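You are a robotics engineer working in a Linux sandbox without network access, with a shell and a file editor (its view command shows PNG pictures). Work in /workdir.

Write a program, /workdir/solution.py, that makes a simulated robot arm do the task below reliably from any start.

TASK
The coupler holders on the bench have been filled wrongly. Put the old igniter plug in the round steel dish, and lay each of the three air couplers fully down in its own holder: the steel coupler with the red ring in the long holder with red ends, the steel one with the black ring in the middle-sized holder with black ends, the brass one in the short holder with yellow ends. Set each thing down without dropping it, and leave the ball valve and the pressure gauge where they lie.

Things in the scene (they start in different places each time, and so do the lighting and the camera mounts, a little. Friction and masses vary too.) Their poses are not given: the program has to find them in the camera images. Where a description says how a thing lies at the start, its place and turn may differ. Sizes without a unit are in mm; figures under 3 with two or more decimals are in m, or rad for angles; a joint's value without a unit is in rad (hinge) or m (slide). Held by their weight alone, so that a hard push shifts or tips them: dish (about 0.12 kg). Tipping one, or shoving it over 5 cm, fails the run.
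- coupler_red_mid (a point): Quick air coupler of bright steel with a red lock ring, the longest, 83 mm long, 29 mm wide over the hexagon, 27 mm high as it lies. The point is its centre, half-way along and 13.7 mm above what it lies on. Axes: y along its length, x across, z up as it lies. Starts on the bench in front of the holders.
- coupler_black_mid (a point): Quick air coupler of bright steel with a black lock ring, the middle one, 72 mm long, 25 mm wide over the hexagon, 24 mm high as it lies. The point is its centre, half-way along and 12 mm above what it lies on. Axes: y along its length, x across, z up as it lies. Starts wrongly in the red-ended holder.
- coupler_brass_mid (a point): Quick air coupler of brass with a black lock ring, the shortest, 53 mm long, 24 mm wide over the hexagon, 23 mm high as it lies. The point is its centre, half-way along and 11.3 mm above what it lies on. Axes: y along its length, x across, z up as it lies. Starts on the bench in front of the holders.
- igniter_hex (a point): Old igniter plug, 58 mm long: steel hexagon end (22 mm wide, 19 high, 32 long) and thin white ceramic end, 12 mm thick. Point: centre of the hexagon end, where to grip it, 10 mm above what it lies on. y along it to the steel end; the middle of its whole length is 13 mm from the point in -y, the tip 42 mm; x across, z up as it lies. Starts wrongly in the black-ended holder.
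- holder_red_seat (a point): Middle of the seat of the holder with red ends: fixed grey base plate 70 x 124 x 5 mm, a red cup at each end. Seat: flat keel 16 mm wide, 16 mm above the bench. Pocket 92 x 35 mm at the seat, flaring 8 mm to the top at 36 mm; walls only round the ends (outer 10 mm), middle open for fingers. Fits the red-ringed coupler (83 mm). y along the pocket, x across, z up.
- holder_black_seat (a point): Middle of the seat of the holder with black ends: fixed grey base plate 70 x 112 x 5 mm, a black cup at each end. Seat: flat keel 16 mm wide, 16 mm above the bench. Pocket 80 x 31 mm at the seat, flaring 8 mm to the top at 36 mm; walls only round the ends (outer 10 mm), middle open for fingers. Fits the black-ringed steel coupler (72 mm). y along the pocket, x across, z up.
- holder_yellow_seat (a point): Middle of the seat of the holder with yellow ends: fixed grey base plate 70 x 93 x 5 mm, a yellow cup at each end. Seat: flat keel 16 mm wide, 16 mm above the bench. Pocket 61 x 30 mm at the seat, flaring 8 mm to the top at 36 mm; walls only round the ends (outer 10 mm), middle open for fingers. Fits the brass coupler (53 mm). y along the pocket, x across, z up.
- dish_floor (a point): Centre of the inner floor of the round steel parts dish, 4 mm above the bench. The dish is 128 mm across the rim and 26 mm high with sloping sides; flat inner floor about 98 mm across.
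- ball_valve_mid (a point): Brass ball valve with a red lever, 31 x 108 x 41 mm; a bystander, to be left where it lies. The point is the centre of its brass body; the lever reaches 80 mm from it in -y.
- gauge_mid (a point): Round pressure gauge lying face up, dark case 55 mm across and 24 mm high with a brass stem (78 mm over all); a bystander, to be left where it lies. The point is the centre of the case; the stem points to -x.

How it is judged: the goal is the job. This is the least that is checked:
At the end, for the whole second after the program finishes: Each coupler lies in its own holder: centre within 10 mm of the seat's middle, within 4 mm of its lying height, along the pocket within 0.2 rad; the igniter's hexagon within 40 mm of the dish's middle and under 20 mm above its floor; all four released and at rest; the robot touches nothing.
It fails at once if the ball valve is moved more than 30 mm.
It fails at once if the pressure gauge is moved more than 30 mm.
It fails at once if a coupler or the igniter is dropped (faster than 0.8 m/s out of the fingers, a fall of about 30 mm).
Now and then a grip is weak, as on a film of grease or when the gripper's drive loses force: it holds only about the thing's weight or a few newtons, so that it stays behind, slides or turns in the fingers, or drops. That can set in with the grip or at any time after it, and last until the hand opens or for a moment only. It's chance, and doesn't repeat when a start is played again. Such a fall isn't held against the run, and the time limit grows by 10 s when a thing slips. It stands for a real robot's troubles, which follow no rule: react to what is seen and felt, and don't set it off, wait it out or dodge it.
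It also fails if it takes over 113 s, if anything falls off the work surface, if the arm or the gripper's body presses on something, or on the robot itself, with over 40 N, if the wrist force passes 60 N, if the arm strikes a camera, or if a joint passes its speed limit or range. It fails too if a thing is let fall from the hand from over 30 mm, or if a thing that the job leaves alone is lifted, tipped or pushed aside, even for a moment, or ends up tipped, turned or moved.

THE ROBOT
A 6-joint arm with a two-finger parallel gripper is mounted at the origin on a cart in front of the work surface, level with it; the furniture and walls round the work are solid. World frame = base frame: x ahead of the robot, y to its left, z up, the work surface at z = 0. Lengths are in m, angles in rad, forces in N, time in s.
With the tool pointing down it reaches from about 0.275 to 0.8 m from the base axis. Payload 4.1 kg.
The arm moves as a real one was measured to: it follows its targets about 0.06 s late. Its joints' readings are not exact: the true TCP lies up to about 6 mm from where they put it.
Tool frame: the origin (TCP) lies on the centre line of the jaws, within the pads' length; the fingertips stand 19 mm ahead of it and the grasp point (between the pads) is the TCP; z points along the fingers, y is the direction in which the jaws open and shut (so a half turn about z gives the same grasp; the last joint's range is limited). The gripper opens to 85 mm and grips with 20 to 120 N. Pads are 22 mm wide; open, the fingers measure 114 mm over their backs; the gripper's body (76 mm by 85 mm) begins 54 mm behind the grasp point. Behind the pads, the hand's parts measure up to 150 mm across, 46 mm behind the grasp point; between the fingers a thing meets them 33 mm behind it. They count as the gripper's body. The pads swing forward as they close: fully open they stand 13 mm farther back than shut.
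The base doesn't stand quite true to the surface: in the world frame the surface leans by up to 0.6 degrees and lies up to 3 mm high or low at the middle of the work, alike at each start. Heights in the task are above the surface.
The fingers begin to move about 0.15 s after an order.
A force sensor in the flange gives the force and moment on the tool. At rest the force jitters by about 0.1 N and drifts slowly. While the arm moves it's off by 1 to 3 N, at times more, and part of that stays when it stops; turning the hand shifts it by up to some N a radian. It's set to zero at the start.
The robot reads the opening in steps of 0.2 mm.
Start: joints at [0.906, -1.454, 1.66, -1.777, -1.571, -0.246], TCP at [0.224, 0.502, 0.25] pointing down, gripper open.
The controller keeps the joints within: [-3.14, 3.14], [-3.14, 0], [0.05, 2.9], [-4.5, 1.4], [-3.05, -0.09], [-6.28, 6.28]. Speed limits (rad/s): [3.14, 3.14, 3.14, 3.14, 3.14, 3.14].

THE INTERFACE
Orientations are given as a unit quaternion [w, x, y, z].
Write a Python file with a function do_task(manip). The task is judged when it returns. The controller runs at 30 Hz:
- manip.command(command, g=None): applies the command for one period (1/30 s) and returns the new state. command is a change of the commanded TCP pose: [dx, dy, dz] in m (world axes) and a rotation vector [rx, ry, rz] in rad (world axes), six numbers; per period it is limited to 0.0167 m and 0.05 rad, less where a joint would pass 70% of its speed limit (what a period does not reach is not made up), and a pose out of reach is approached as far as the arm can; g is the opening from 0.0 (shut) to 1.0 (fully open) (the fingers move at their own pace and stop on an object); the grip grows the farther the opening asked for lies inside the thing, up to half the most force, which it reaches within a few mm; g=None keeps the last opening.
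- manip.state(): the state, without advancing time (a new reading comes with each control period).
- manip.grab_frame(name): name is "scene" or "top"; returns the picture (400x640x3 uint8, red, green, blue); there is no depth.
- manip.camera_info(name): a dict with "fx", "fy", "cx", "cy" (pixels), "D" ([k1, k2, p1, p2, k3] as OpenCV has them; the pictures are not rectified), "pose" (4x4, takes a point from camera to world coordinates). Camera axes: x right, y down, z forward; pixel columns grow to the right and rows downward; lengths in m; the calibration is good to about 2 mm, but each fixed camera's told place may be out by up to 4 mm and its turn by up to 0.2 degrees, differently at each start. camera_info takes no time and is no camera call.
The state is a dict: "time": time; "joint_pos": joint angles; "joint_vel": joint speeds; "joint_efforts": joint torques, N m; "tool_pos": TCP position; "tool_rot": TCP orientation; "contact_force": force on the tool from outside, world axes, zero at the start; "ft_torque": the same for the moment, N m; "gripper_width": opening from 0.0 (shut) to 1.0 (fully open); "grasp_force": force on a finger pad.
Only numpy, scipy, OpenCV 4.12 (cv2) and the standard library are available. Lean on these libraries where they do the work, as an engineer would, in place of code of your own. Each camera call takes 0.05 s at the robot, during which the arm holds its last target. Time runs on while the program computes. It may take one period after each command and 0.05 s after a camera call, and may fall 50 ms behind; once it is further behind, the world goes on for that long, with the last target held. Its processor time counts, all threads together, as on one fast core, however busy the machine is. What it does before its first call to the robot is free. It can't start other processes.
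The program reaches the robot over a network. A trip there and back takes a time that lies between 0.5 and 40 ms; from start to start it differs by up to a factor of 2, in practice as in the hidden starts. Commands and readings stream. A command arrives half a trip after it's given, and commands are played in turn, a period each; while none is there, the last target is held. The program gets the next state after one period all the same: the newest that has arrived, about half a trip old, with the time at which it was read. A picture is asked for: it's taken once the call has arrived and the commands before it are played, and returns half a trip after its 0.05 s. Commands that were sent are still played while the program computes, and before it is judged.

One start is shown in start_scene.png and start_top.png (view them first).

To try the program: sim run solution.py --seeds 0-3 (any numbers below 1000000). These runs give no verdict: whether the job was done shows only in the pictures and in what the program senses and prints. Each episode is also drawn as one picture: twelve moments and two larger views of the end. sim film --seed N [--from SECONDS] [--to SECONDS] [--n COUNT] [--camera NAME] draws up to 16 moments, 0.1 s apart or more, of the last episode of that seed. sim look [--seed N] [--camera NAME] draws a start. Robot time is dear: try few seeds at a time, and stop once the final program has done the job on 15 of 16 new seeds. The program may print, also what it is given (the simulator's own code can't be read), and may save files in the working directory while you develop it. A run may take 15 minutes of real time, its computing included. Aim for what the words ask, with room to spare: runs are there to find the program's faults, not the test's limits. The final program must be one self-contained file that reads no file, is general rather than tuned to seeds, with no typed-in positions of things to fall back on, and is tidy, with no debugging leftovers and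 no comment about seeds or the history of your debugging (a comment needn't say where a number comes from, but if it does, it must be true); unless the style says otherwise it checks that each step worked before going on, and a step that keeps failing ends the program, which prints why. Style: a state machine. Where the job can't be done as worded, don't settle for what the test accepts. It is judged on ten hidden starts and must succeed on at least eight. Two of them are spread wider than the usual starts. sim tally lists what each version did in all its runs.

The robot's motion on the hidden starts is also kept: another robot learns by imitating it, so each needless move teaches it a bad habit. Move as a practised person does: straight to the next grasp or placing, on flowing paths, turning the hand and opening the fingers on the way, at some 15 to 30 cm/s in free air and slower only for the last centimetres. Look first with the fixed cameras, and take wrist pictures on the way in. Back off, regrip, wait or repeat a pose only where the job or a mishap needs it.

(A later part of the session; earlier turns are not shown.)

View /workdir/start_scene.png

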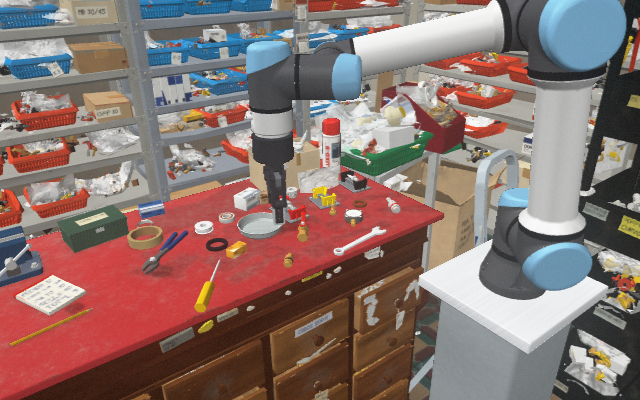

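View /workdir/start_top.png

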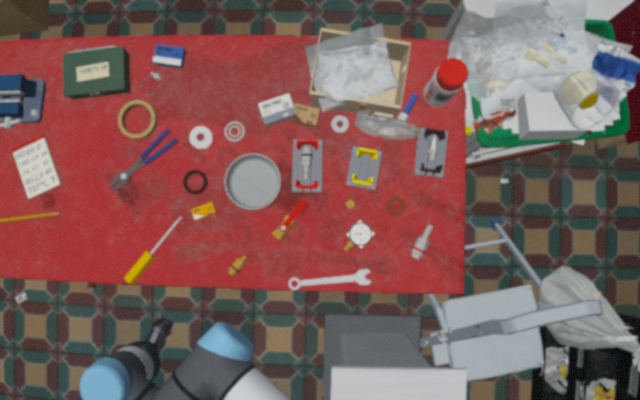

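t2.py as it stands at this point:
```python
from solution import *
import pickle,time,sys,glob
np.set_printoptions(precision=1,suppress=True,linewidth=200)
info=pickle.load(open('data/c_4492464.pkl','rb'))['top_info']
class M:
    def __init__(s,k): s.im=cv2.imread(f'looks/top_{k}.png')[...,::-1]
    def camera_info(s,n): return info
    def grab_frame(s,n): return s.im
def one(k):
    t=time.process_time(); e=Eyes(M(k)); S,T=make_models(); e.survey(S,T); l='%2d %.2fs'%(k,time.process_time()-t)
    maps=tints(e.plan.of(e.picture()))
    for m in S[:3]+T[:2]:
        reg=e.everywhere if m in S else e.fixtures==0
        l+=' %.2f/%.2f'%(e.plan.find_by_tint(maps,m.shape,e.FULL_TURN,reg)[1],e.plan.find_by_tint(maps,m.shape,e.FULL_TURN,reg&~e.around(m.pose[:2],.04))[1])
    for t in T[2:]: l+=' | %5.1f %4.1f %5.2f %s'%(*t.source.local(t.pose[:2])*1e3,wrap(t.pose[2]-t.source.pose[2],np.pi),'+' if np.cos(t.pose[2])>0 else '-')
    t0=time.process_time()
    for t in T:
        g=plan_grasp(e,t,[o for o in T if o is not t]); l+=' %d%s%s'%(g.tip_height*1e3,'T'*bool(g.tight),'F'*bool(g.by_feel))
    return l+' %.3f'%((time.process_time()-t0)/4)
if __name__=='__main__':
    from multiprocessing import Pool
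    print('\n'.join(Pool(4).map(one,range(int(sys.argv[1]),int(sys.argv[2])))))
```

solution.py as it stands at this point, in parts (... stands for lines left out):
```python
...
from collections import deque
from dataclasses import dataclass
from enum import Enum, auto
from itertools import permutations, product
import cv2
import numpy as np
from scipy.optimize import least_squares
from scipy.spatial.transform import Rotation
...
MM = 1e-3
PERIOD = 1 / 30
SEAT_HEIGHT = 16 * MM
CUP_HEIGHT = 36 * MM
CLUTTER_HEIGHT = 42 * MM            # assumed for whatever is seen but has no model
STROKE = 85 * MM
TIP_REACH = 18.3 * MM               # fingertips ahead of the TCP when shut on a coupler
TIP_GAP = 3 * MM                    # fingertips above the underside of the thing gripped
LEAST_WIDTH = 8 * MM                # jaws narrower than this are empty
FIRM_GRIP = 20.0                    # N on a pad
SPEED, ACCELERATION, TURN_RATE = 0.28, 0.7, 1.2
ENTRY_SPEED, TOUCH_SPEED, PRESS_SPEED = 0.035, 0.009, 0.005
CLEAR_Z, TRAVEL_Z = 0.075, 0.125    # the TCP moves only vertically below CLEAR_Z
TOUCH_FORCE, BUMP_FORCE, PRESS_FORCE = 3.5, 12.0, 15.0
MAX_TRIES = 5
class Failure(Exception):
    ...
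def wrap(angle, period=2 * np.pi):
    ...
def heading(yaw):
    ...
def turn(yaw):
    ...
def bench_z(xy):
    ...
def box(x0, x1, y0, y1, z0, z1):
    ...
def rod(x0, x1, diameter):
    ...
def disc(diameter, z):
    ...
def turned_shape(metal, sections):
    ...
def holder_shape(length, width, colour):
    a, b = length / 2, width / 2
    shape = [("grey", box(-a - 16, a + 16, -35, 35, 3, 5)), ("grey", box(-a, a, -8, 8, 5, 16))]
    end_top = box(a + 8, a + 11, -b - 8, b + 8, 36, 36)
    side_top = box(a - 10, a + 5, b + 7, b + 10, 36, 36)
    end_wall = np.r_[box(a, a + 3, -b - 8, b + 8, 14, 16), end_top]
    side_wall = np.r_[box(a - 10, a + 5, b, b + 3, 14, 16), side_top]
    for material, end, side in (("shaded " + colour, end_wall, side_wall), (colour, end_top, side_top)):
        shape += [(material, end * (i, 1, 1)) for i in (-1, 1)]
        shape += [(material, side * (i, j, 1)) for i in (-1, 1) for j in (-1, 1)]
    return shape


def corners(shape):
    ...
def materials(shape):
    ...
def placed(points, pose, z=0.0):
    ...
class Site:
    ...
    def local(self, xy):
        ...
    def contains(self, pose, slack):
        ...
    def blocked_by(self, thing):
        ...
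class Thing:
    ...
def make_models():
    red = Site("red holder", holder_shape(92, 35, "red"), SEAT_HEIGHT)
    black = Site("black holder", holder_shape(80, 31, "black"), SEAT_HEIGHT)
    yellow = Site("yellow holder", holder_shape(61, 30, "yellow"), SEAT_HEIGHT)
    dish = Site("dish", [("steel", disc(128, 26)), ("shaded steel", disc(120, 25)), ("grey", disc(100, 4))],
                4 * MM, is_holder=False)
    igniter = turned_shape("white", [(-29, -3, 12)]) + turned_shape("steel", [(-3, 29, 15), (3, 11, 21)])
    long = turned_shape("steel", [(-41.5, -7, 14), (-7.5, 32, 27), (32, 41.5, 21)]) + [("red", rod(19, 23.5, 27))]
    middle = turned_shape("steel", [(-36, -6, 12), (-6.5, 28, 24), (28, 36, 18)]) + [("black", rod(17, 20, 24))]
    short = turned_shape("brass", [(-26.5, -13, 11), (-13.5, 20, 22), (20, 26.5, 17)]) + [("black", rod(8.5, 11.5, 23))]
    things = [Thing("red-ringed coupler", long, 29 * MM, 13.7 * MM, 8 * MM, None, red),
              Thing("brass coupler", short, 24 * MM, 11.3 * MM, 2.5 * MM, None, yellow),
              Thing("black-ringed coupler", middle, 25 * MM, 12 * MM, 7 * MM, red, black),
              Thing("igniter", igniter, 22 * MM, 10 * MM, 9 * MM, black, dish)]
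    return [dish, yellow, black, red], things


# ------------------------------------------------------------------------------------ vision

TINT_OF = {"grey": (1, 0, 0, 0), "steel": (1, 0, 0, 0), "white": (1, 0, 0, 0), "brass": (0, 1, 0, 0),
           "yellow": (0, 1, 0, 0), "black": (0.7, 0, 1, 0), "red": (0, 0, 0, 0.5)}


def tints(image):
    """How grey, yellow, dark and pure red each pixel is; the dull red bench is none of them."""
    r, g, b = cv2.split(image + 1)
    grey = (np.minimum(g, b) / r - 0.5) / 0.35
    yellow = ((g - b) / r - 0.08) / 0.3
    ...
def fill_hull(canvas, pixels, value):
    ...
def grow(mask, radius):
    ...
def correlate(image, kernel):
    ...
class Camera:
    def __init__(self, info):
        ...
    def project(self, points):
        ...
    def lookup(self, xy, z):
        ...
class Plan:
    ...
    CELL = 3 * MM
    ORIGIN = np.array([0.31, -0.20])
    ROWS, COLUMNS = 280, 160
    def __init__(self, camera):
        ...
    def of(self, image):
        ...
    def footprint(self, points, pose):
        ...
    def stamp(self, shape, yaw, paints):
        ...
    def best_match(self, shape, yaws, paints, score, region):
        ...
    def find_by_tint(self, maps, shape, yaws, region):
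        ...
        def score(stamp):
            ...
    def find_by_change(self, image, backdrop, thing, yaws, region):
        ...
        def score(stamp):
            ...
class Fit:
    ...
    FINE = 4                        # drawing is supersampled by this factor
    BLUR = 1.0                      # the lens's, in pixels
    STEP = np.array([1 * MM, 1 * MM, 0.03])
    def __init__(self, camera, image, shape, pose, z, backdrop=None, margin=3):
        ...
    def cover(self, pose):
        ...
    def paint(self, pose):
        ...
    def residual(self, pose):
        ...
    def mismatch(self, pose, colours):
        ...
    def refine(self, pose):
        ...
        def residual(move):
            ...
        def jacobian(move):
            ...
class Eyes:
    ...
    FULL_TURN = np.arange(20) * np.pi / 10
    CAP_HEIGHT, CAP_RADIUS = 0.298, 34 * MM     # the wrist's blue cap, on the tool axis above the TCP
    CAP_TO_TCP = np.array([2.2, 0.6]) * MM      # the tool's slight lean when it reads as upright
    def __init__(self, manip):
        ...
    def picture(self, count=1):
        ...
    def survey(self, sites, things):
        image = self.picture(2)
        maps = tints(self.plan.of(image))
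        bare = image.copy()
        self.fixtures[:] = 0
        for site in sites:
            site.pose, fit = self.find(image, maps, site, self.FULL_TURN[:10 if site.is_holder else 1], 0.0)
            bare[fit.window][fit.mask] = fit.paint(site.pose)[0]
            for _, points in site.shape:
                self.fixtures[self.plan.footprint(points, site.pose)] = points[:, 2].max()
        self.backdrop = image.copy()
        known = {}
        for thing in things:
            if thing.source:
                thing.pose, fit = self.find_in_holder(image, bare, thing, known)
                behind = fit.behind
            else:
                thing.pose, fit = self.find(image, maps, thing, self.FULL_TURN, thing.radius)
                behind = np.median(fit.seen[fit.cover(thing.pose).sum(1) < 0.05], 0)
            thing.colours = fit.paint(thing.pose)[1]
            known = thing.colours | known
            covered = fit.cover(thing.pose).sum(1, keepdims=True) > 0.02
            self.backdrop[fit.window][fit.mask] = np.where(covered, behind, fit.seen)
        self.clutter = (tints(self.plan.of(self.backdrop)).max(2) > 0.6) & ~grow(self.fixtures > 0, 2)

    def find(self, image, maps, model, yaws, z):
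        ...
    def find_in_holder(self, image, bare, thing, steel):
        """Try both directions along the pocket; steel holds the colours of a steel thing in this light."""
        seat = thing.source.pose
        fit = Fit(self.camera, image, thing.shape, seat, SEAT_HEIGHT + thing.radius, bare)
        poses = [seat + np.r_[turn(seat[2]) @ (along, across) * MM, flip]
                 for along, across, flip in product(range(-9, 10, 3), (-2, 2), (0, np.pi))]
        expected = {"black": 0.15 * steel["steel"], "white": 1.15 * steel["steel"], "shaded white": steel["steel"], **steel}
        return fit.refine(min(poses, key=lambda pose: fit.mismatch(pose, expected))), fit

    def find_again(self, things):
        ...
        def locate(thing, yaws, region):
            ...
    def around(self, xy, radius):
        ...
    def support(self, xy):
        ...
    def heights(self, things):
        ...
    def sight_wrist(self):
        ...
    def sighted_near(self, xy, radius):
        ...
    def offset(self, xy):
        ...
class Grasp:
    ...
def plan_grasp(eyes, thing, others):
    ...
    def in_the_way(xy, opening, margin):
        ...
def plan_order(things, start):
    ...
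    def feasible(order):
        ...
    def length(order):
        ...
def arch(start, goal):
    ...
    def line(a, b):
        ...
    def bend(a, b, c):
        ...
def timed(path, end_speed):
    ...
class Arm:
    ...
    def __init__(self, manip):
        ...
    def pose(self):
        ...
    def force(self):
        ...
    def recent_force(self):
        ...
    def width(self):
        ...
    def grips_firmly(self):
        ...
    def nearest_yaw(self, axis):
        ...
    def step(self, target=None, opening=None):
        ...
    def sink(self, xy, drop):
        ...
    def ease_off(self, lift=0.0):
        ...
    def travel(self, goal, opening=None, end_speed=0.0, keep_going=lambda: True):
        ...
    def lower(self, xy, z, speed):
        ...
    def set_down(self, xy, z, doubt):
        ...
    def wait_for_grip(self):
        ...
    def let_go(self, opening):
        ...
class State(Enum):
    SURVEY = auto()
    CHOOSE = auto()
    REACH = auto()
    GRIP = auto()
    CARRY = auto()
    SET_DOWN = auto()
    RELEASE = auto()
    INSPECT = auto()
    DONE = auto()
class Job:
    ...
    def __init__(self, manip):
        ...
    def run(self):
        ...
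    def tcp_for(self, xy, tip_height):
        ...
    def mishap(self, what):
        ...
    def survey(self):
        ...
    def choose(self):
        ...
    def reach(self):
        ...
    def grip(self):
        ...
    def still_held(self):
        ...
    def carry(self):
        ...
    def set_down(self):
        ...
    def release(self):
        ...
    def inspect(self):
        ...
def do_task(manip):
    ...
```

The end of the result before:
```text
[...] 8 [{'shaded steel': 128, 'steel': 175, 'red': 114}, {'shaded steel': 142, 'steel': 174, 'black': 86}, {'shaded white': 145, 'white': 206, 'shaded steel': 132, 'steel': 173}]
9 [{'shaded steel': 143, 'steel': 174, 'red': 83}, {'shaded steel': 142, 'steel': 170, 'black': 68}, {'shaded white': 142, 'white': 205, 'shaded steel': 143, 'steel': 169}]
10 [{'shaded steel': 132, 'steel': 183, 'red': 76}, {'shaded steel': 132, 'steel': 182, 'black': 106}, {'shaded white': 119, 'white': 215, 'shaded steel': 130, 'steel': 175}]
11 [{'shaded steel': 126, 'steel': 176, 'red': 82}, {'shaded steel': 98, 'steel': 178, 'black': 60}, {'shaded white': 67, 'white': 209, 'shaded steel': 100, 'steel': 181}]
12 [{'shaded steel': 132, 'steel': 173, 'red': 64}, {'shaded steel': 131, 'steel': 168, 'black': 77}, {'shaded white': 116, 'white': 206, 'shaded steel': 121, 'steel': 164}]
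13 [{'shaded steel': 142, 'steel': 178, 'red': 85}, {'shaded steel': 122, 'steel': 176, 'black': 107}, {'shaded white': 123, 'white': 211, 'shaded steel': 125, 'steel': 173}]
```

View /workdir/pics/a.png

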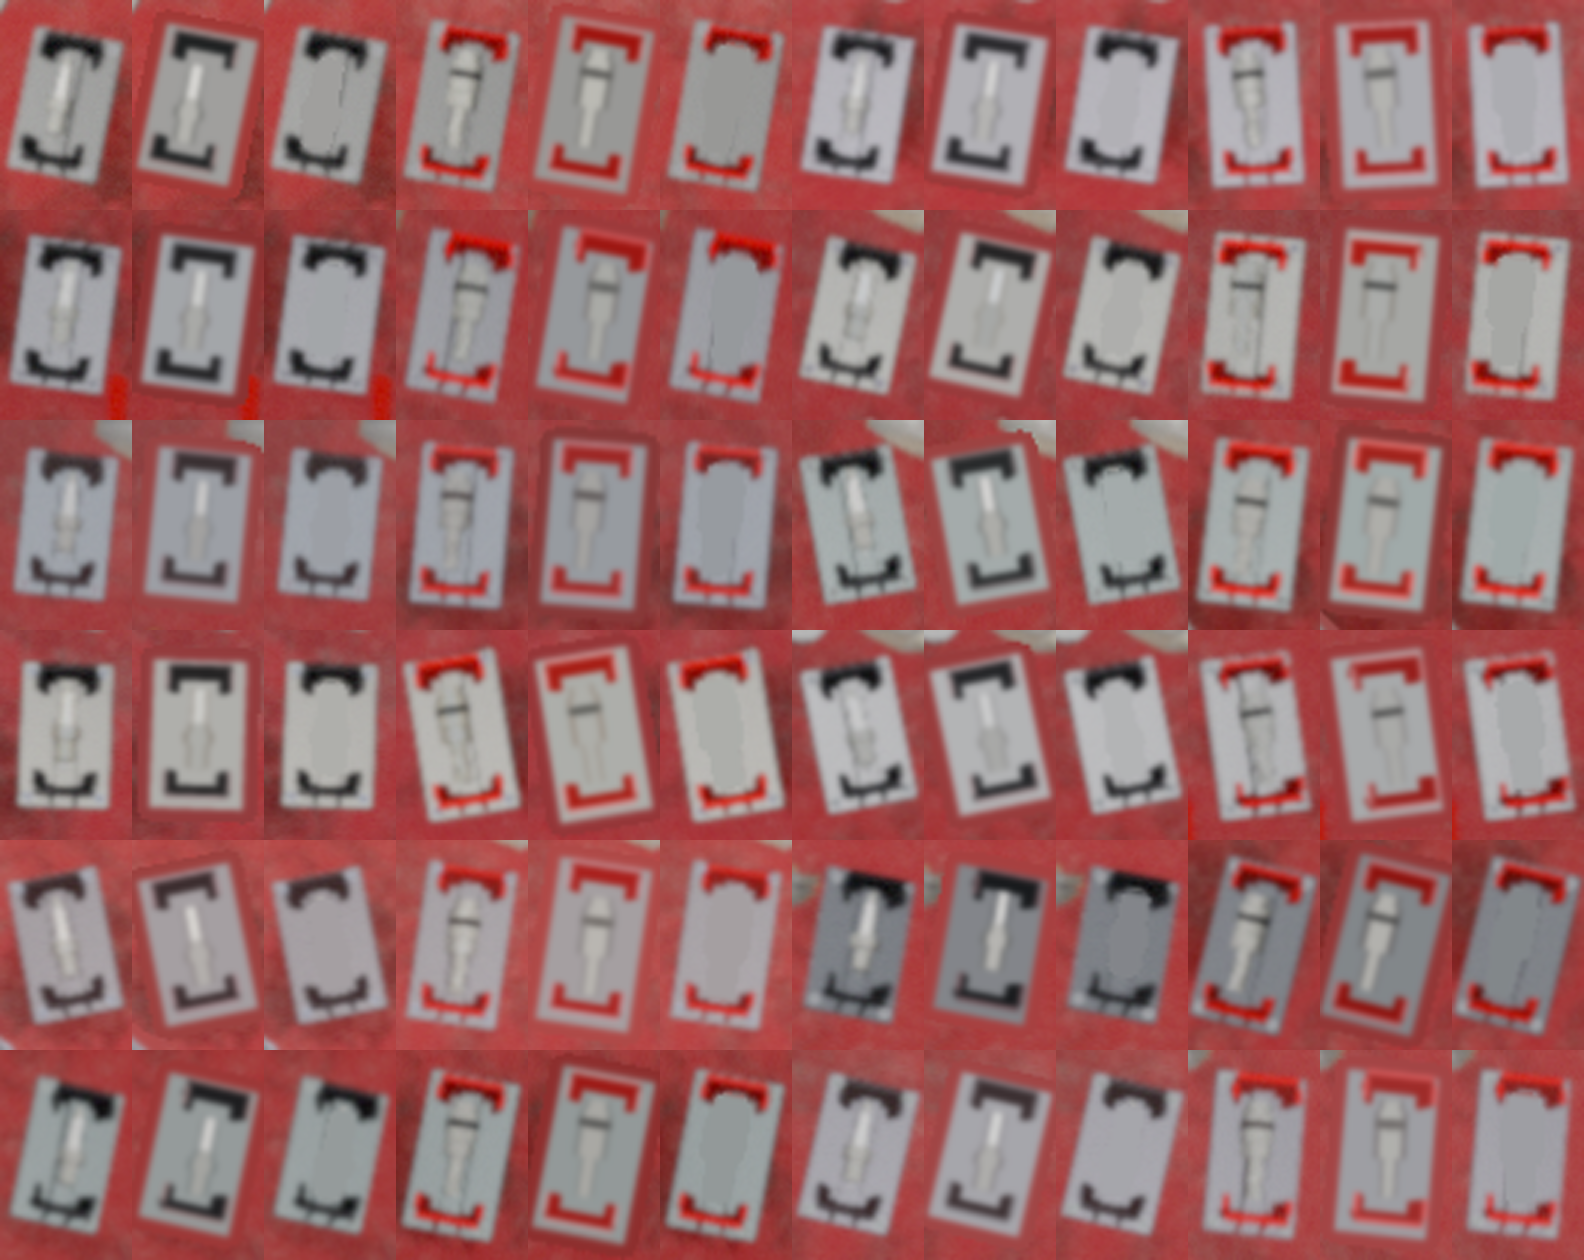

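```bash
cd /workdir; cat > t4.py <<'E'
from solution import *
import pickle,glob
np.set_printoptions(precision=2,suppress=True,linewidth=200)
D=[]
for f in glob.glob('data/e_*'): i,p,*_=pickle.load(open(f,'rb')); D.append((i['top'],p[0][1]))
for f in glob.glob('data/c_*'): d=pickle.load(open(f,'rb')); D.append((d['top_info'],d['top'][0]))
class M:
    def __init__(s,d): s.d=d
    def camera_info(s,n): return s.d[0]
    def grab_frame(s,n): return s.d[1]
def hs(length,width,colour,q):
    a,b=length/2,width/2
    shape=[("grey",box(-a-q[0],a+q[0],-q[1],q[1],3,5))]
    end_top=box(a+q[2],a+q[3],-b-q[4],b+q[4],36,36); side_top=box(a-q[5],a+q[6],b+q[7],b+q[8],36,36)
    end_wall=np.r_[box(a+q[9],a+q[10],-b-q[4],b+q[4],5,16),end_top]; side_wall=np.r_[box(a-q[5],a+q[6],b+q[11],b+q[12],5,16),side_top]
    for material,end,side in(("shaded "+colour,end_wall,side_wall),(colour,end_top,side_top)):
        shape+=[(material,end*(i,1,1)) for i in(-1,1)]+[(material,side*(i,j,1)) for i in(-1,1) for j in(-1,1)]
    return shape
F=[]
for d in D:
    e=Eyes(M(d));S,T=make_models();e.survey(S,T)
    for s,dim in zip(S[1:],((61,30,'yellow'),(80,31,'black'),(92,35,'red'))): F.append([Fit(e.camera,e.picture(),s.shape,s.pose,0,margin=4),s.pose,dim,s.pose])
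def setq(q):
    Fit.BLUR=q[13]/5
    for f,p,dim,_ in F: f.shape=hs(*dim,q); f.corners=corners(f.shape)
q0=q=np.array([16,35,8,11,8,10,5,7,10,0,3,0,3,5.])
def res(q): setq(q); return np.concatenate([f.residual(p) for f,p,*_ in F]+[30*(q-q0)])
for it in range(6):
    r=res(q); J=np.array([res(q+d)-res(q-d) for d in np.eye(14)/2]).T; q=q-np.linalg.lstsq(J,r)[0].clip(-2,2); setq(q)
    for x in F: x[1]=x[0].refine(x[1])
    print(r.std(),q)
print(np.array([(x[1]-x[3])*1e3 for x in F]).reshape(-1,9))
E
OMP_NUM_THREADS=1 python3 t4.py
```

```text
13.109631247129402 [15.74 34.97  7.73  9.85  6.    8.34  4.98  6.12  8.    1.41  2.16 -0.38  2.2   5.43]
11.381951425945735 [15.74 34.96  6.31  9.31  4.95  7.95  3.2   5.02  7.33  1.7   2.72 -0.81  2.28  5.11]
10.864653760161376 [15.76 34.96  4.97  9.32  5.14  7.83  2.3   4.29  7.59  1.77  2.8  -0.86  2.33  5.11]
10.722904672686854 [15.76 34.96  4.73  9.31  5.17  7.82  2.16  4.24  7.58  1.71  2.76 -0.92  2.25  5.06]
10.714456203549105 [15.76 34.96  4.7   9.29  5.2   7.81  2.05  4.21  7.58  1.7   2.7  -0.94  2.26  5.06]
10.71303739818716 [15.75 34.96  4.68  9.28  5.21  7.8   1.99  4.17  7.59  1.7   2.65 -0.93  2.3   5.06]
[[-0.16  0.03 -3.93  0.12 -0.03 -2.43 -0.01 -0.01 -2.83]
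 [-0.02 -0.15 -4.51  0.16 -0.08  2.15  0.06  0.03 -2.75]
 [-0.11  0.01 -6.64  0.18 -0.24  1.01  0.13  0.06 -0.9 ]
 [-0.01 -0.03  2.7   0.16  0.04  2.56  0.04  0.03 -2.93]
 [ 0.04 -0.09  8.29  0.16  0.05  3.61  0.1  -0.03  2.57]
 [-0.17  0.17  2.7   0.19  0.01 -2.77  0.12 -0.04 -7.86]
 [-0.09  0.08  5.56  0.16 -0.25  2.31  0.11  0.    5.94]]
```

```bash
cd /workdir; python3 - <<'E'
s=open('solution.py').read()
a=s.index("    end_top = box");b=s.index("    for material, end, side")
s=s[:a]+'''    end_top = box(a + 4.5, a + 9, -b - 5, b + 5, 36, 36)
    side_top = box(a - 8.5, a + 2, b + 4, b + 7.5, 36, 36)
    end_wall = np.r_[box(a + 1, a + 3, -b - 5, b + 5, 5, 16), end_top]
    side_wall = np.r_[box(a - 8.5, a + 2, b, b + 2.5, 5, 16), side_top]
'''+s[b:]
s=s.replace('''        expected = {"black": 0.15 * steel["steel"], "white": 1.15 * steel["steel"], "shaded white": steel["steel"], **steel}
''','''        expected = {material: share * steel for material, share in BRIGHTNESS.items()}
''')
s=s.replace("steel holds the colours of a steel thing in this light","steel is that metal's colour in this light")
s=s.replace("bare, thing, known)",'bare, thing, known["steel"])')
s=s.replace('''"red": (0, 0, 0, 0.5)}
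''','''"red": (0, 0, 0, 0.5)}
BRIGHTNESS = {"steel": 1.0, "shaded steel": 0.75, "white": 1.2, "shaded white": 0.75, "black": 0.45}
''')
open('solution.py','w').write(s)
E
cat > wrap.py <<'E'

_do=do_task
class _M:
    def __init__(s,m): s.m=m; s.log=[]; s.pics=[]; s.tag=''
    def state(s): return s.m.state()
    def camera_info(s,n): return s.m.camera_info(n)
    def grab_frame(s,n): i=s.m.grab_frame(n); s.pics.append((s.tag,i,s.m.state())); return i
    def command(s,c,g=None): st=s.m.command(c,g); s.log.append((s.tag,c,g,st)); return st
def _w(n):
    f=getattr(Job,n)
    def g(j):
        m=j.arm.manip; m.tag=n; k=len(m.log); r=f(j); t='%.1f'%j.arm.state['time']
        F=max([np.linalg.norm(l[3]['contact_force']-m.log[k][3]['contact_force']) for l in m.log[k:]]+[0])
        if n=='grip': print(t,'grip',j.thing.name,'w %.1f at %.1f F %.0f'%(j.arm.width*1e3,(j.held_at or 0)*1e3,F),'off',(j.eyes.sightings[-1][1]*1e3).round(1),len(j.eyes.sightings),'T'*bool(j.grasp.tight),'FEEL'*bool(j.grasp.by_feel))
        if n=='set_down': print(t,'   set',((j.arm.pose[:3]-j.rest)*1e3).round(1),'F %.0f'%F,len(m.log)-k)
        if n=='inspect': print(t,'inspect',[(*(x.target.local(x.pose[:2])*1e3).round(1).tolist(),round(float(wrap(x.pose[2]-x.target.pose[2],np.pi)),2)) for x in j.things],_Q); _Q.clear()
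        return r
    setattr(Job,n,g)
for n in 'survey choose reach grip carry set_down release inspect'.split(): _w(n)
_Q=[]; _f=Plan.find_by_change
def _g(*a):
    r=_f(*a); _Q.append(round(float(r[1]),2)); return r
Plan.find_by_change=_g
def do_task(m):
    import pickle
    M=_M(m); i=m.camera_info('top')
    try: _do(M)
    finally:
        n=int(i['pose'][0][3]*1e7); print('log',n); pickle.dump((i,M.pics,M.log),open('data/r_%d.pkl'%n,'wb'))
E
export OMP_NUM_THREADS=1; python3 t2.py 0 60 > o.txt; grep -vc '+ |.* - ' o.txt; grep -c F o.txt; cat solution.py wrap.py > dev.py; sim run dev.py --seeds 0,9,23
```

```text
1
0
seed 0: ran (29.56 s, 1.43 s of it while the program computed)
  peaks (forces smoothed over 0.04 s; joint_speed as a share of its limit): {'wrist_N': 8.67, 'joint_speed': 0.39}
  printed:
    5.2 grip igniter w 18.0 at -9.0 F 8 off [ 3.1 -3.9] 2  
    8.6    set [ 0.2  0.1 -0.2] F 10 32
    11.0 grip black-ringed coupler w 21.4 at 9.3 F 12 off [ 5.6 -3.4] 3  
    13.6    set [0.  0.  0.3] F 8 30
    15.8 grip brass coupler w 20.6 at 1.9 F 9 off [ 2.1 -2.4] 4  
    19.6    set [0.1 0.1 0.1] F 8 31
    22.7 grip red-ringed coupler w 25.1 at 8.0 F 6 off [ 4.2 -1.7] 7 T 
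    25.1    set [ 0.  -0.   1.5] F 7 26
    27.5 inspect [(3.0, -5.2, -0.02), (-1.2, 1.9, -0.03), (-0.4, -0.1, -0.01), (9.2, -0.2, -0.02)] [0.94, 0.83, 0.75, 0.24, 0.16]
    Done: the igniter is in the dish and each coupler is in its holder.
    log 4469769
seed 9: ran (26.71 s, 0.93 s of it while the program computed)
  peaks (forces smoothed over 0.04 s; joint_speed as a share of its limit): {'wrist_N': 7.9, 'joint_speed': 0.49}
  printed:
    3.8 grip brass coupler w 20.6 at -2.7 F 3 off [8.1 0.1] 2 T 
    6.3    set [0.2 0.1 0.2] F 9 31
    8.8 grip igniter w 17.5 at 10.2 F 8 off [ 7.6 -3.2] 4  
    11.3    set [ 0.2  0.  -0. ] F 9 31
    14.0 grip black-ringed coupler w 21.3 at -4.5 F 12 off [ 5.1 -3.9] 5  
    16.6    set [0.1 0.  0.2] F 7 30
    19.8 grip red-ringed coupler w 25.1 at 8.0 F 15 off [ 5. -2.] 7 T 
    22.6    set [0.1 0.  0.5] F 9 29
    25.1 inspect [(-1.2, 1.5, 0.02), (1.1, 1.9, -0.01), (0.2, 0.5, 0.01), (8.9, 1.5, 0.25)] [1.21, 0.79, 1.11, 0.61]
    Done: the igniter is in the dish and each coupler is in its holder.
    log 4188728
seed 23: ran (28.96 s, 1.84 s of it while the program computed)
  peaks (forces smoothed over 0.04 s; joint_speed as a share of its limit): {'wrist_N': 15.52, 'joint_speed': 0.31}
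  printed:
    3.9 grip igniter w 18.0 at -9.0 F 7 off [ 4.6 -2.8] 2  
    6.9    set [ 0.2 -0.   1.8] F 7 34
    9.0 grip black-ringed coupler w 21.4 at 6.2 F 6 off [ 3.6 -3.6] 3  
    11.6 s, black-ringed coupler: did not come to rest at the expected height
    11.6    set [0.4 0.2 2.5] F 19 37
    13.5 inspect [(82.1, 123.9, -0.85), (-108.8, -109.0, -0.44), (-0.8, 2.9, 0.02), (8.8, -2.6, -0.29)] [0.92, 0.9, 0.2, 0.32, 0.06]
    16.5 grip red-ringed coupler w 25.1 at 5.5 F 15 off [ 1. -2.] 4  
    19.0    set [0.1 0.  0.4] F 8 29
    22.0 grip brass coupler w 20.6 at -2.3 F 9 off [ 1. -2.] 4  
    24.6    set [ 0.1 -0.   0.3] F 9 30
    27.1 inspect [(2.8, -0.8, -0.02), (0.3, -4.0, -0.03), (-0.6, 2.8, 0.02), (8.8, -2.6, -0.29)] [1.07, 0.87, 0.63, 0.2, 0.07]
    Done: the igniter is in the dish and each coupler is in its holder.
    log 4329737
seed 0 drawn, picture: /workdir/pics/film_10_0.png
seed 9 drawn, picture: /workdir/pics/film_10_9.png
seed 23 drawn, picture: /workdir/pics/film_10_23.png
3 run
```

```bash
cd /workdir; grep -v '+ |.* - ' o.txt; cat > lg.py <<'E'
import pickle,sys,numpy as np
np.set_printoptions(precision=1,suppress=True,linewidth=200)
i,p,log=pickle.load(open(f'data/r_{sys.argv[1]}.pkl','rb'))
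for t,c,g,s in log:
    if float(sys.argv[2])<=s['time']<=float(sys.argv[3]): print(t,'%.2f'%s['time'],np.array(c[:3])*1e3,s['tool_pos']*1e3,s['contact_force'],s['ft_torque']*10,'%.1f %.1f'%(s['gripper_width']*85,s['grasp_force']))
E
python3 lg.py 4329737 10.4 11.9; echo; python3 lg.py 4469769 24.3 25.5
cat > ends.py <<'E'
import pickle,sys,cv2,numpy as np
ims=[cv2.resize(pickle.load(open(f'data/r_{n}.pkl','rb'))[1][-1][1][100:280,170:490,::-1],None,fx=2.8,fy=2.8,interpolation=cv2.INTER_CUBIC) for n in sys.argv[1:]]
if len(ims)%2: ims.append(cv2.resize([p for p in pickle.load(open(f'data/r_{sys.argv[-1]}.pkl','rb'))[1] if p[0]=='grip'][-1][1][100:280,170:490,::-1],None,fx=2.8,fy=2.8))
cv2.imwrite('pics/a.png',np.vstack([np.hstack(ims[i:i+2]) for i in range(0,len(ims),2)]))
E
python3 ends.py 4469769 4188728 4329737
cat > t5.py <<'E'
import solution,pickle,glob
from solution import *
ls=solution.least_squares
def spy(*a,**k):
    r=ls(*a,**k); print('  ',r.x.round(1),np.median(abs(r.fun)).round(2)); return r
solution.least_squares=spy
class M:
    def camera_info(s,n): return i
    def grab_frame(s,n): return p[1]
    def state(s): return p[2]
for f in glob.glob('data/r_*'):
    i,P,_=pickle.load(open(f,'rb')); e=Eyes(M()); print(f)
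    for p in P:
        if p[0] not in('survey','inspect'): print(p[0],p[2]['tool_pos'].round(3),end=''); e.sight_wrist()
E
python3 t5.py
```

View /workdir/pics/a.png

View /workdir/pics/film_10_23.png

```text
23 1.56s 0.96/0.78 0.65/0.64 0.85/0.69 0.79/0.55 0.85/0.60 |  -1.0 -3.0 -0.08 - |  -0.5 -2.6 -0.06 - 3 3T 19 19 0.008
set_down 10.42 [ 0.   0.  -1.2] [541.3 384.3  62.4] [-2.1 -4.9 -1.1] [ 0.2 -0.2  0.3] 20.9 60.9
set_down 10.45 [ 0.   0.  -1.2] [541.4 384.2  61.3] [-2.3 -4.7 -0.9] [ 0.4 -0.2  0.2] 20.9 60.9
set_down 10.48 [ 0.   0.  -1.2] [541.4 384.2  60.2] [-2.3 -5.1 -0.7] [ 0.4 -0.1  0.4] 20.9 60.9
set_down 10.52 [ 0.   0.  -1.2] [541.4 384.2  59.1] [-2.  -5.1 -0.6] [ 0.2 -0.1  0.2] 20.9 60.9
set_down 10.55 [ 0.   0.  -1.2] [541.4 384.2  57.9] [-1.9 -5.6 -0.8] [ 0.6 -0.1  0.6] 20.9 60.9
set_down 10.58 [ 0.   0.  -1.2] [541.4 384.3  56.8] [-2.2 -5.6 -0.9] [ 0.3 -0.1  0.5] 20.9 60.9
set_down 10.62 [ 0.   0.  -1.2] [541.4 384.3  55.6] [-2.1 -5.2 -1.2] [ 0.3 -0.1  0.4] 20.9 60.9
set_down 10.65 [ 0.   0.  -1.2] [541.4 384.2  54.4] [-2.5 -5.2 -0.9] [ 0.2 -0.2  0.5] 20.9 60.9
set_down 10.68 [ 0.   0.  -1.2] [541.4 384.2  53.2] [-2.4 -5.5 -0.7] [ 0.4 -0.3  0.3] 20.9 60.9
set_down 10.72 [ 0.   0.  -1.2] [541.4 384.3  52.1] [-2.6 -5.2 -0.6] [ 0.5 -0.2  0.6] 20.9 60.9
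set_down 10.75 [ 0.   0.  -1.2] [541.4 384.3  50.9] [-2.8 -5.1 -0.9] [ 0.3 -0.2  0.5] 20.9 60.9
set_down 10.78 [ 0.   0.  -1.2] [541.4 384.3  49.8] [-2.6 -5.2 -1.6] [ 0.3 -0.2  0.2] 20.9 60.9
set_down 10.82 [ 0.   0.  -1.2] [541.4 384.3  48.6] [-2.1 -4.9 -1.6] [ 0.3 -0.1  0.3] 20.9 60.9
set_down 10.85 [ 0.   0.  -1.2] [541.4 384.3  47.4] [-2.2 -5.5 -1.3] [ 0.2 -0.1  0.1] 20.9 60.9
set_down 10.88 [ 0.  0. -1.] [541.4 384.3  46.3] [-1.7 -5.8 -1.1] [0.3 0.  0.2] 20.9 60.9
set_down 10.92 [ 0.   0.  -0.8] [541.4 384.3  45.1] [-2.5 -5.4 -1.3] [ 0.2 -0.3  0.6] 20.9 60.9
set_down 10.95 [ 0.   0.  -0.6] [541.4 384.3  44.1] [-2.1 -5.3 -1.9] [0.3 0.  0.3] 20.9 60.9
set_down 10.98 [ 0.   0.  -0.5] [541.4 384.3  43.3] [-1.9 -5.6 -1.8] [ 0.4 -0.1  0.2] 20.9 60.9
set_down 11.02 [ 0.   0.  -0.4] [541.4 384.2  42.6] [-2.8 -5.9  5.1] [-1.8  2.   0.4] 20.9 61.7
set_down 11.05 [0.  0.  0.9] [541.5 384.3  42.4] [-4.9 -6.7  9.8] [-3.7  7.9  0.4] 20.9 62.1
set_down 11.08 [ 0.  0. -0.] [541.6 384.3  42.4] [-3.8 -6.4  6.6] [-2.   5.5  0.1] 20.9 61.7
set_down 11.12 [ 0.  0. -0.] [541.5 384.3  42.6] [-3.  -5.8  1.6] [0.1 2.2 0.3] 20.9 61.1
set_down 11.15 [ 0.  0. -0.] [541.5 384.3  42.7] [-2.5 -5.4  1.1] [0.4 0.9 0.3] 20.9 61.1
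set_down 11.18 [ 0.  0. -0.] [541.5 384.3  42.7] [-2.6 -5.3  1.2] [0.9 0.1 0.4] 20.9 61.1
set_down 11.22 [ 0.   0.  -0.2] [541.5 384.4  42.7] [-2.3 -5.3  1.4] [0.7 0.1 0.3] 20.9 61.1
set_down 11.25 [ 0.   0.  -0.2] [541.6 384.3  42.7] [-2.4 -5.4  2.3] [0.4 0.8 0.2] 20.9 61.2
set_down 11.28 [ 0.   0.  -0.2] [541.6 384.4  42.6] [-2.9 -5.6  3.7] [-0.5  2.   0.4] 20.9 61.4
set_down 11.32 [ 0.   0.  -0.2] [541.6 384.4  42.5] [-3.7 -6.   5.6] [-1.4  3.8  0.4] 20.9 61.6
set_down 11.35 [ 0.   0.  -0.2] [541.6 384.4  42.5] [-4.3 -6.6  7.4] [-2.6  5.9  0.2] 20.9 61.8
set_down 11.38 [ 0.   0.  -0.2] [541.7 384.4  42.4] [-4.7 -6.8  9. ] [-3.6  7.6  0.3] 20.9 62.0
set_down 11.42 [ 0.   0.  -0.2] [541.7 384.4  42.4] [-5.2 -6.8 10.3] [-4.   8.6  0.3] 20.9 62.2
set_down 11.45 [ 0.   0.  -0.2] [541.8 384.4  42.3] [-4.9 -6.7 11.6] [-3.8  8.7  0.3] 20.9 62.3
set_down 11.48 [ 0.   0.  -0.2] [541.8 384.5  42.3] [-5.6 -6.9 13. ] [-4.1  9.9  0.3] 20.9 62.5
set_down 11.52 [ 0.   0.  -0.2] [541.8 384.5  42.2] [-6.1 -7.3 14.9] [-4.7 11.2  0.2] 20.9 62.7
set_down 11.55 [0.  0.  1.3] [541.9 384.5  42.2] [-6.8 -7.9 16.7] [-6.2 13.5  0.1] 20.9 62.9
release 11.58 [0. 0. 0.] [541.8 384.5  42.3] [-3.9 -6.1  9.1] [-1.   5.9  0.2] 20.9 62.0
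release 11.62 [0. 0. 0.] [541.7 384.5  42.6] [-2.  -4.9  2.2] [ 1.8 -0.6  0.3] 20.9 61.2
release 11.65 [0. 0. 0.] [541.7 384.4  42.7] [-2.  -5.   1.9] [ 1.7 -1.2  0.3] 20.9 61.2
release 11.68 [0. 0. 0.] [541.7 384.4  42.7] [-1.4 -4.9  2.4] [ 1.9 -1.5  0.1] 20.9 61.2
release 11.72 [0. 0. 0.] [541.7 384.4  42.6] [-1.3 -4.7  2.9] [ 2.1 -1.9  0.1] 20.9 61.3
release 11.75 [0. 0. 0.] [541.7 384.4  42.6] [-1.8 -5.2  0.6] [ 0.4 -0.7  0.2] 23.4 0.4
release 11.78 [0. 0. 0.] [541.6 384.3  42.4] [-2.2 -5.6  0.1] [0.1 0.  0.1] 27.9 0.0
release 11.82 [0. 0. 0.] [541.5 384.3  42.3] [-2.1 -5.5  0.4] [0.2 0.1 0.2] 32.9 0.0
inspect 11.85 [0.  0.  0.6] [541.5 384.3  42.3] [-2.1 -5.6  0.2] [ 0.2 -0.2  0.2] 34.7 0.0
inspect 11.88 [0. 0. 1.] [541.4 384.3  42.3] [-2.1 -5.5 -0. ] [ 0.2 -0.1  0.3] 35.0 0.0

set_down 24.32 [ 0.   0.  -1.2] [651.9 134.6  62.7] [ 5.2 -6.6 -0.1] [-2.3 -2.  -0.7] 24.7 58.9
set_down 24.36 [ 0.   0.  -1.2] [651.9 134.6  61.6] [ 5.1 -6.4 -0.7] [-2.1 -2.  -0.8] 24.7 58.9
set_down 24.39 [ 0.   0.  -1.2] [652.  134.6  60.5] [ 4.9 -6.3 -0.7] [-2.1 -1.9 -0.9] 24.7 58.9
set_down 24.43 [ 0.   0.  -1.2] [652.  134.6  59.3] [ 5.2 -6.7 -0.3] [-2.2 -1.7 -0.7] 24.7 58.9
set_down 24.46 [ 0.   0.  -1.2] [652.  134.6  58.2] [ 4.7 -6.7 -0.9] [-2.2 -1.8 -0.7] 24.7 58.9
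set_down 24.49 [ 0.   0.  -1.2] [652.  134.6  57. ] [ 4.9 -6.4 -0.9] [-2.  -1.7 -0.7] 24.7 58.9
set_down 24.52 [ 0.   0.  -1.2] [652.  134.6  55.9] [ 4.9 -6.6 -0.5] [-2.1 -1.7 -0.9] 24.7 58.9
set_down 24.56 [ 0.   0.  -1.2] [652.  134.6  54.7] [ 5.1 -6.  -0.4] [-2.1 -1.8 -0.8] 24.7 58.9
set_down 24.59 [ 0.   0.  -1.2] [652.  134.6  53.5] [ 5.5 -6.  -0.1] [-2.1 -2.  -0.6] 24.7 58.9
set_down 24.62 [ 0.   0.  -1.2] [652.  134.6  52.4] [ 5.6 -6.3 -0.6] [-2.1 -2.  -0.8] 24.7 58.9
set_down 24.66 [ 0.   0.  -1.2] [652.  134.6  51.2] [ 5.  -5.8 -0.6] [-2.1 -1.9 -0.9] 24.7 58.9
set_down 24.69 [ 0.   0.  -1.2] [652.  134.6  50. ] [ 4.7 -6.  -0.8] [-2.1 -1.8 -0.8] 24.7 58.9
set_down 24.73 [ 0.   0.  -1.2] [652.  134.6  48.9] [ 4.1 -6.2 -0.7] [-2.1 -1.7 -0.7] 24.7 58.9
set_down 24.76 [ 0.   0.  -1.2] [652.  134.6  47.7] [ 4.5 -6.2 -1.2] [-2.1 -1.9 -0.7] 24.7 58.9
set_down 24.79 [ 0.  0. -1.] [652.  134.6  46.5] [ 4.7 -6.5 -0.7] [-2.1 -1.7 -0.8] 24.7 58.9
set_down 24.82 [ 0.   0.  -0.8] [652.  134.6  45.4] [ 5.2 -6.2 -1.5] [-2.2 -2.  -0.8] 24.7 58.9
set_down 24.86 [ 0.   0.  -0.6] [652.  134.6  44.3] [ 5.6 -6.3 -1.2] [-2.3 -1.8 -0.7] 24.7 58.9
set_down 24.89 [ 0.   0.  -0.5] [651.9 134.6  43.3] [ 5.1 -6.2 -1.4] [-2.2 -1.8 -0.6] 24.7 58.9
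set_down 24.93 [ 0.   0.  -0.4] [651.9 134.6  42.6] [ 5.  -6.2 -1.2] [-2.1 -1.9 -0.9] 24.7 58.9
set_down 24.96 [ 0.   0.  -0.3] [651.9 134.6  42. ] [ 5.  -6.2 -1.1] [-2.2 -1.9 -0.7] 24.7 58.9
set_down 24.99 [ 0.   0.  -0.3] [651.9 134.6  41.5] [ 5.1 -6.8 -1.1] [-2.2 -2.  -0.8] 24.7 58.9
set_down 25.02 [ 0.   0.  -0.3] [651.9 134.6  41.2] [ 5.5 -6.6 -1.2] [-2.1 -1.8 -0.9] 24.7 58.9
set_down 25.06 [ 0.   0.  -0.3] [652.  134.6  40.9] [ 4.3 -6.8  3.3] [-2.8  1.1 -1. ] 24.7 59.4
set_down 25.09 [0.  0.  0.7] [652.1 134.6  40.8] [ 3.4 -6.3  5.7] [-2.5  3.4 -0.6] 24.7 59.7
release 25.12 [0. 0. 0.] [652.2 134.6  40.8] [ 3.1 -6.6  7.5] [-2.2  4.3 -0.6] 24.7 59.9
release 25.16 [0. 0. 0.] [652.2 134.6  40.9] [ 4.8 -6.6  1.8] [-2.  -0.2 -0.6] 24.7 59.2
release 25.19 [0. 0. 0.] [652.1 134.6  41. ] [ 5.3 -6.3  0.1] [-2.1 -1.7 -0.7] 24.7 59.0
release 25.23 [0. 0. 0.] [652.2 134.6  41.1] [ 5.7 -6.4  0.2] [-2.2 -2.7 -0.9] 24.7 59.0
release 25.26 [0. 0. 0.] [652.1 134.6  41. ] [ 5.6 -6.3  0.3] [-1.9 -2.8 -0.6] 24.7 59.1
release 25.29 [0. 0. 0.] [652.1 134.6  41. ] [ 5.4 -6.5 -0.4] [-2.2 -1.8 -0.7] 25.3 39.7
release 25.32 [0. 0. 0.] [652.1 134.6  40.9] [ 5.  -6.2  0. ] [-2.2 -1.7 -0.5] 29.4 0.0
release 25.36 [0. 0. 0.] [652.  134.6  40.9] [ 5.3 -6.3 -0.2] [-2.3 -1.5 -0.7] 34.2 0.0
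release 25.39 [0. 0. 0.] [652.1 134.6  40.9] [ 5.2 -6.3 -0.1] [-2.  -1.8 -0.6] 38.3 0.0
inspect 25.43 [0.  0.  0.6] [652.1 134.6  40.9] [ 5.2 -6.3 -0.3] [-2.1 -1.7 -1. ] 38.9 0.0
inspect 25.46 [0. 0. 1.] [652.  134.6  40.9] [ 5.  -6.2 -0.4] [-2.2 -1.8 -0.7] 38.9 0.0
inspect 25.49 [0.  0.  1.9] [652.  134.6  41.1] [ 5.6 -6.1 -0.5] [-2.3 -1.9 -0.9] 38.9 0.0
data/r_4469769.pkl
reach [ 0.638 -0.076  0.066]   [ 1.1 -4.5 35.7] 0.32
grip [ 0.634 -0.072  0.038]   [ 0.9 -4.5 35.9] 0.26
grip [0.656 0.137 0.039]   [ 3.4 -4.  35.6] 0.27
grip [ 0.499 -0.077  0.021]   [-0.1 -3.  35.8] 0.2
carry [0.499 0.416 0.063]   [ 4.9 -0.9 34.7] 0.23
reach [0.494 0.154 0.066]   [ 2.1 -2.4 35.3] 0.12
grip [0.495 0.153 0.022]   [ 2.  -2.3 35.3] 0.19
data/r_4188728.pkl
reach [0.463 0.434 0.067]   [ 6.1 -0.1 34.6] 0.16
grip [0.454 0.433 0.023]   [ 5.9 -0.5 34.6] 0.15
carry [0.547 0.356 0.063]   [ 6.4 -1.2 34.4] 0.17
grip [0.611 0.11  0.039]   [ 5.4 -3.8 34.6] 0.41
grip [ 0.556 -0.071  0.037]   [ 2.9 -4.5 34.7] 0.23
reach [0.452 0.104 0.066]   [ 2.9 -2.6 34.5] 0.16
grip [0.454 0.103 0.022]   [ 2.8 -2.6 34.5] 0.15
data/r_4329737.pkl
reach [0.532 0.387 0.067]   [ 2.5 -3.2 34.7] 0.46
grip [0.528 0.39  0.039]   [ 2.4 -3.4 34.8] 0.38
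grip [0.623 0.269 0.04 ]   [ 1.4 -4.2 35.3] 0.42
grip [0.517 0.152 0.022]   [-1.2 -2.6 35.5] 0.5
grip [ 0.515 -0.096  0.021]   [-3.2 -1.5 37.1] 1.04
carry [0.632 0.003 0.062]   [-1.6 -4.1 36.5] 0.88
```

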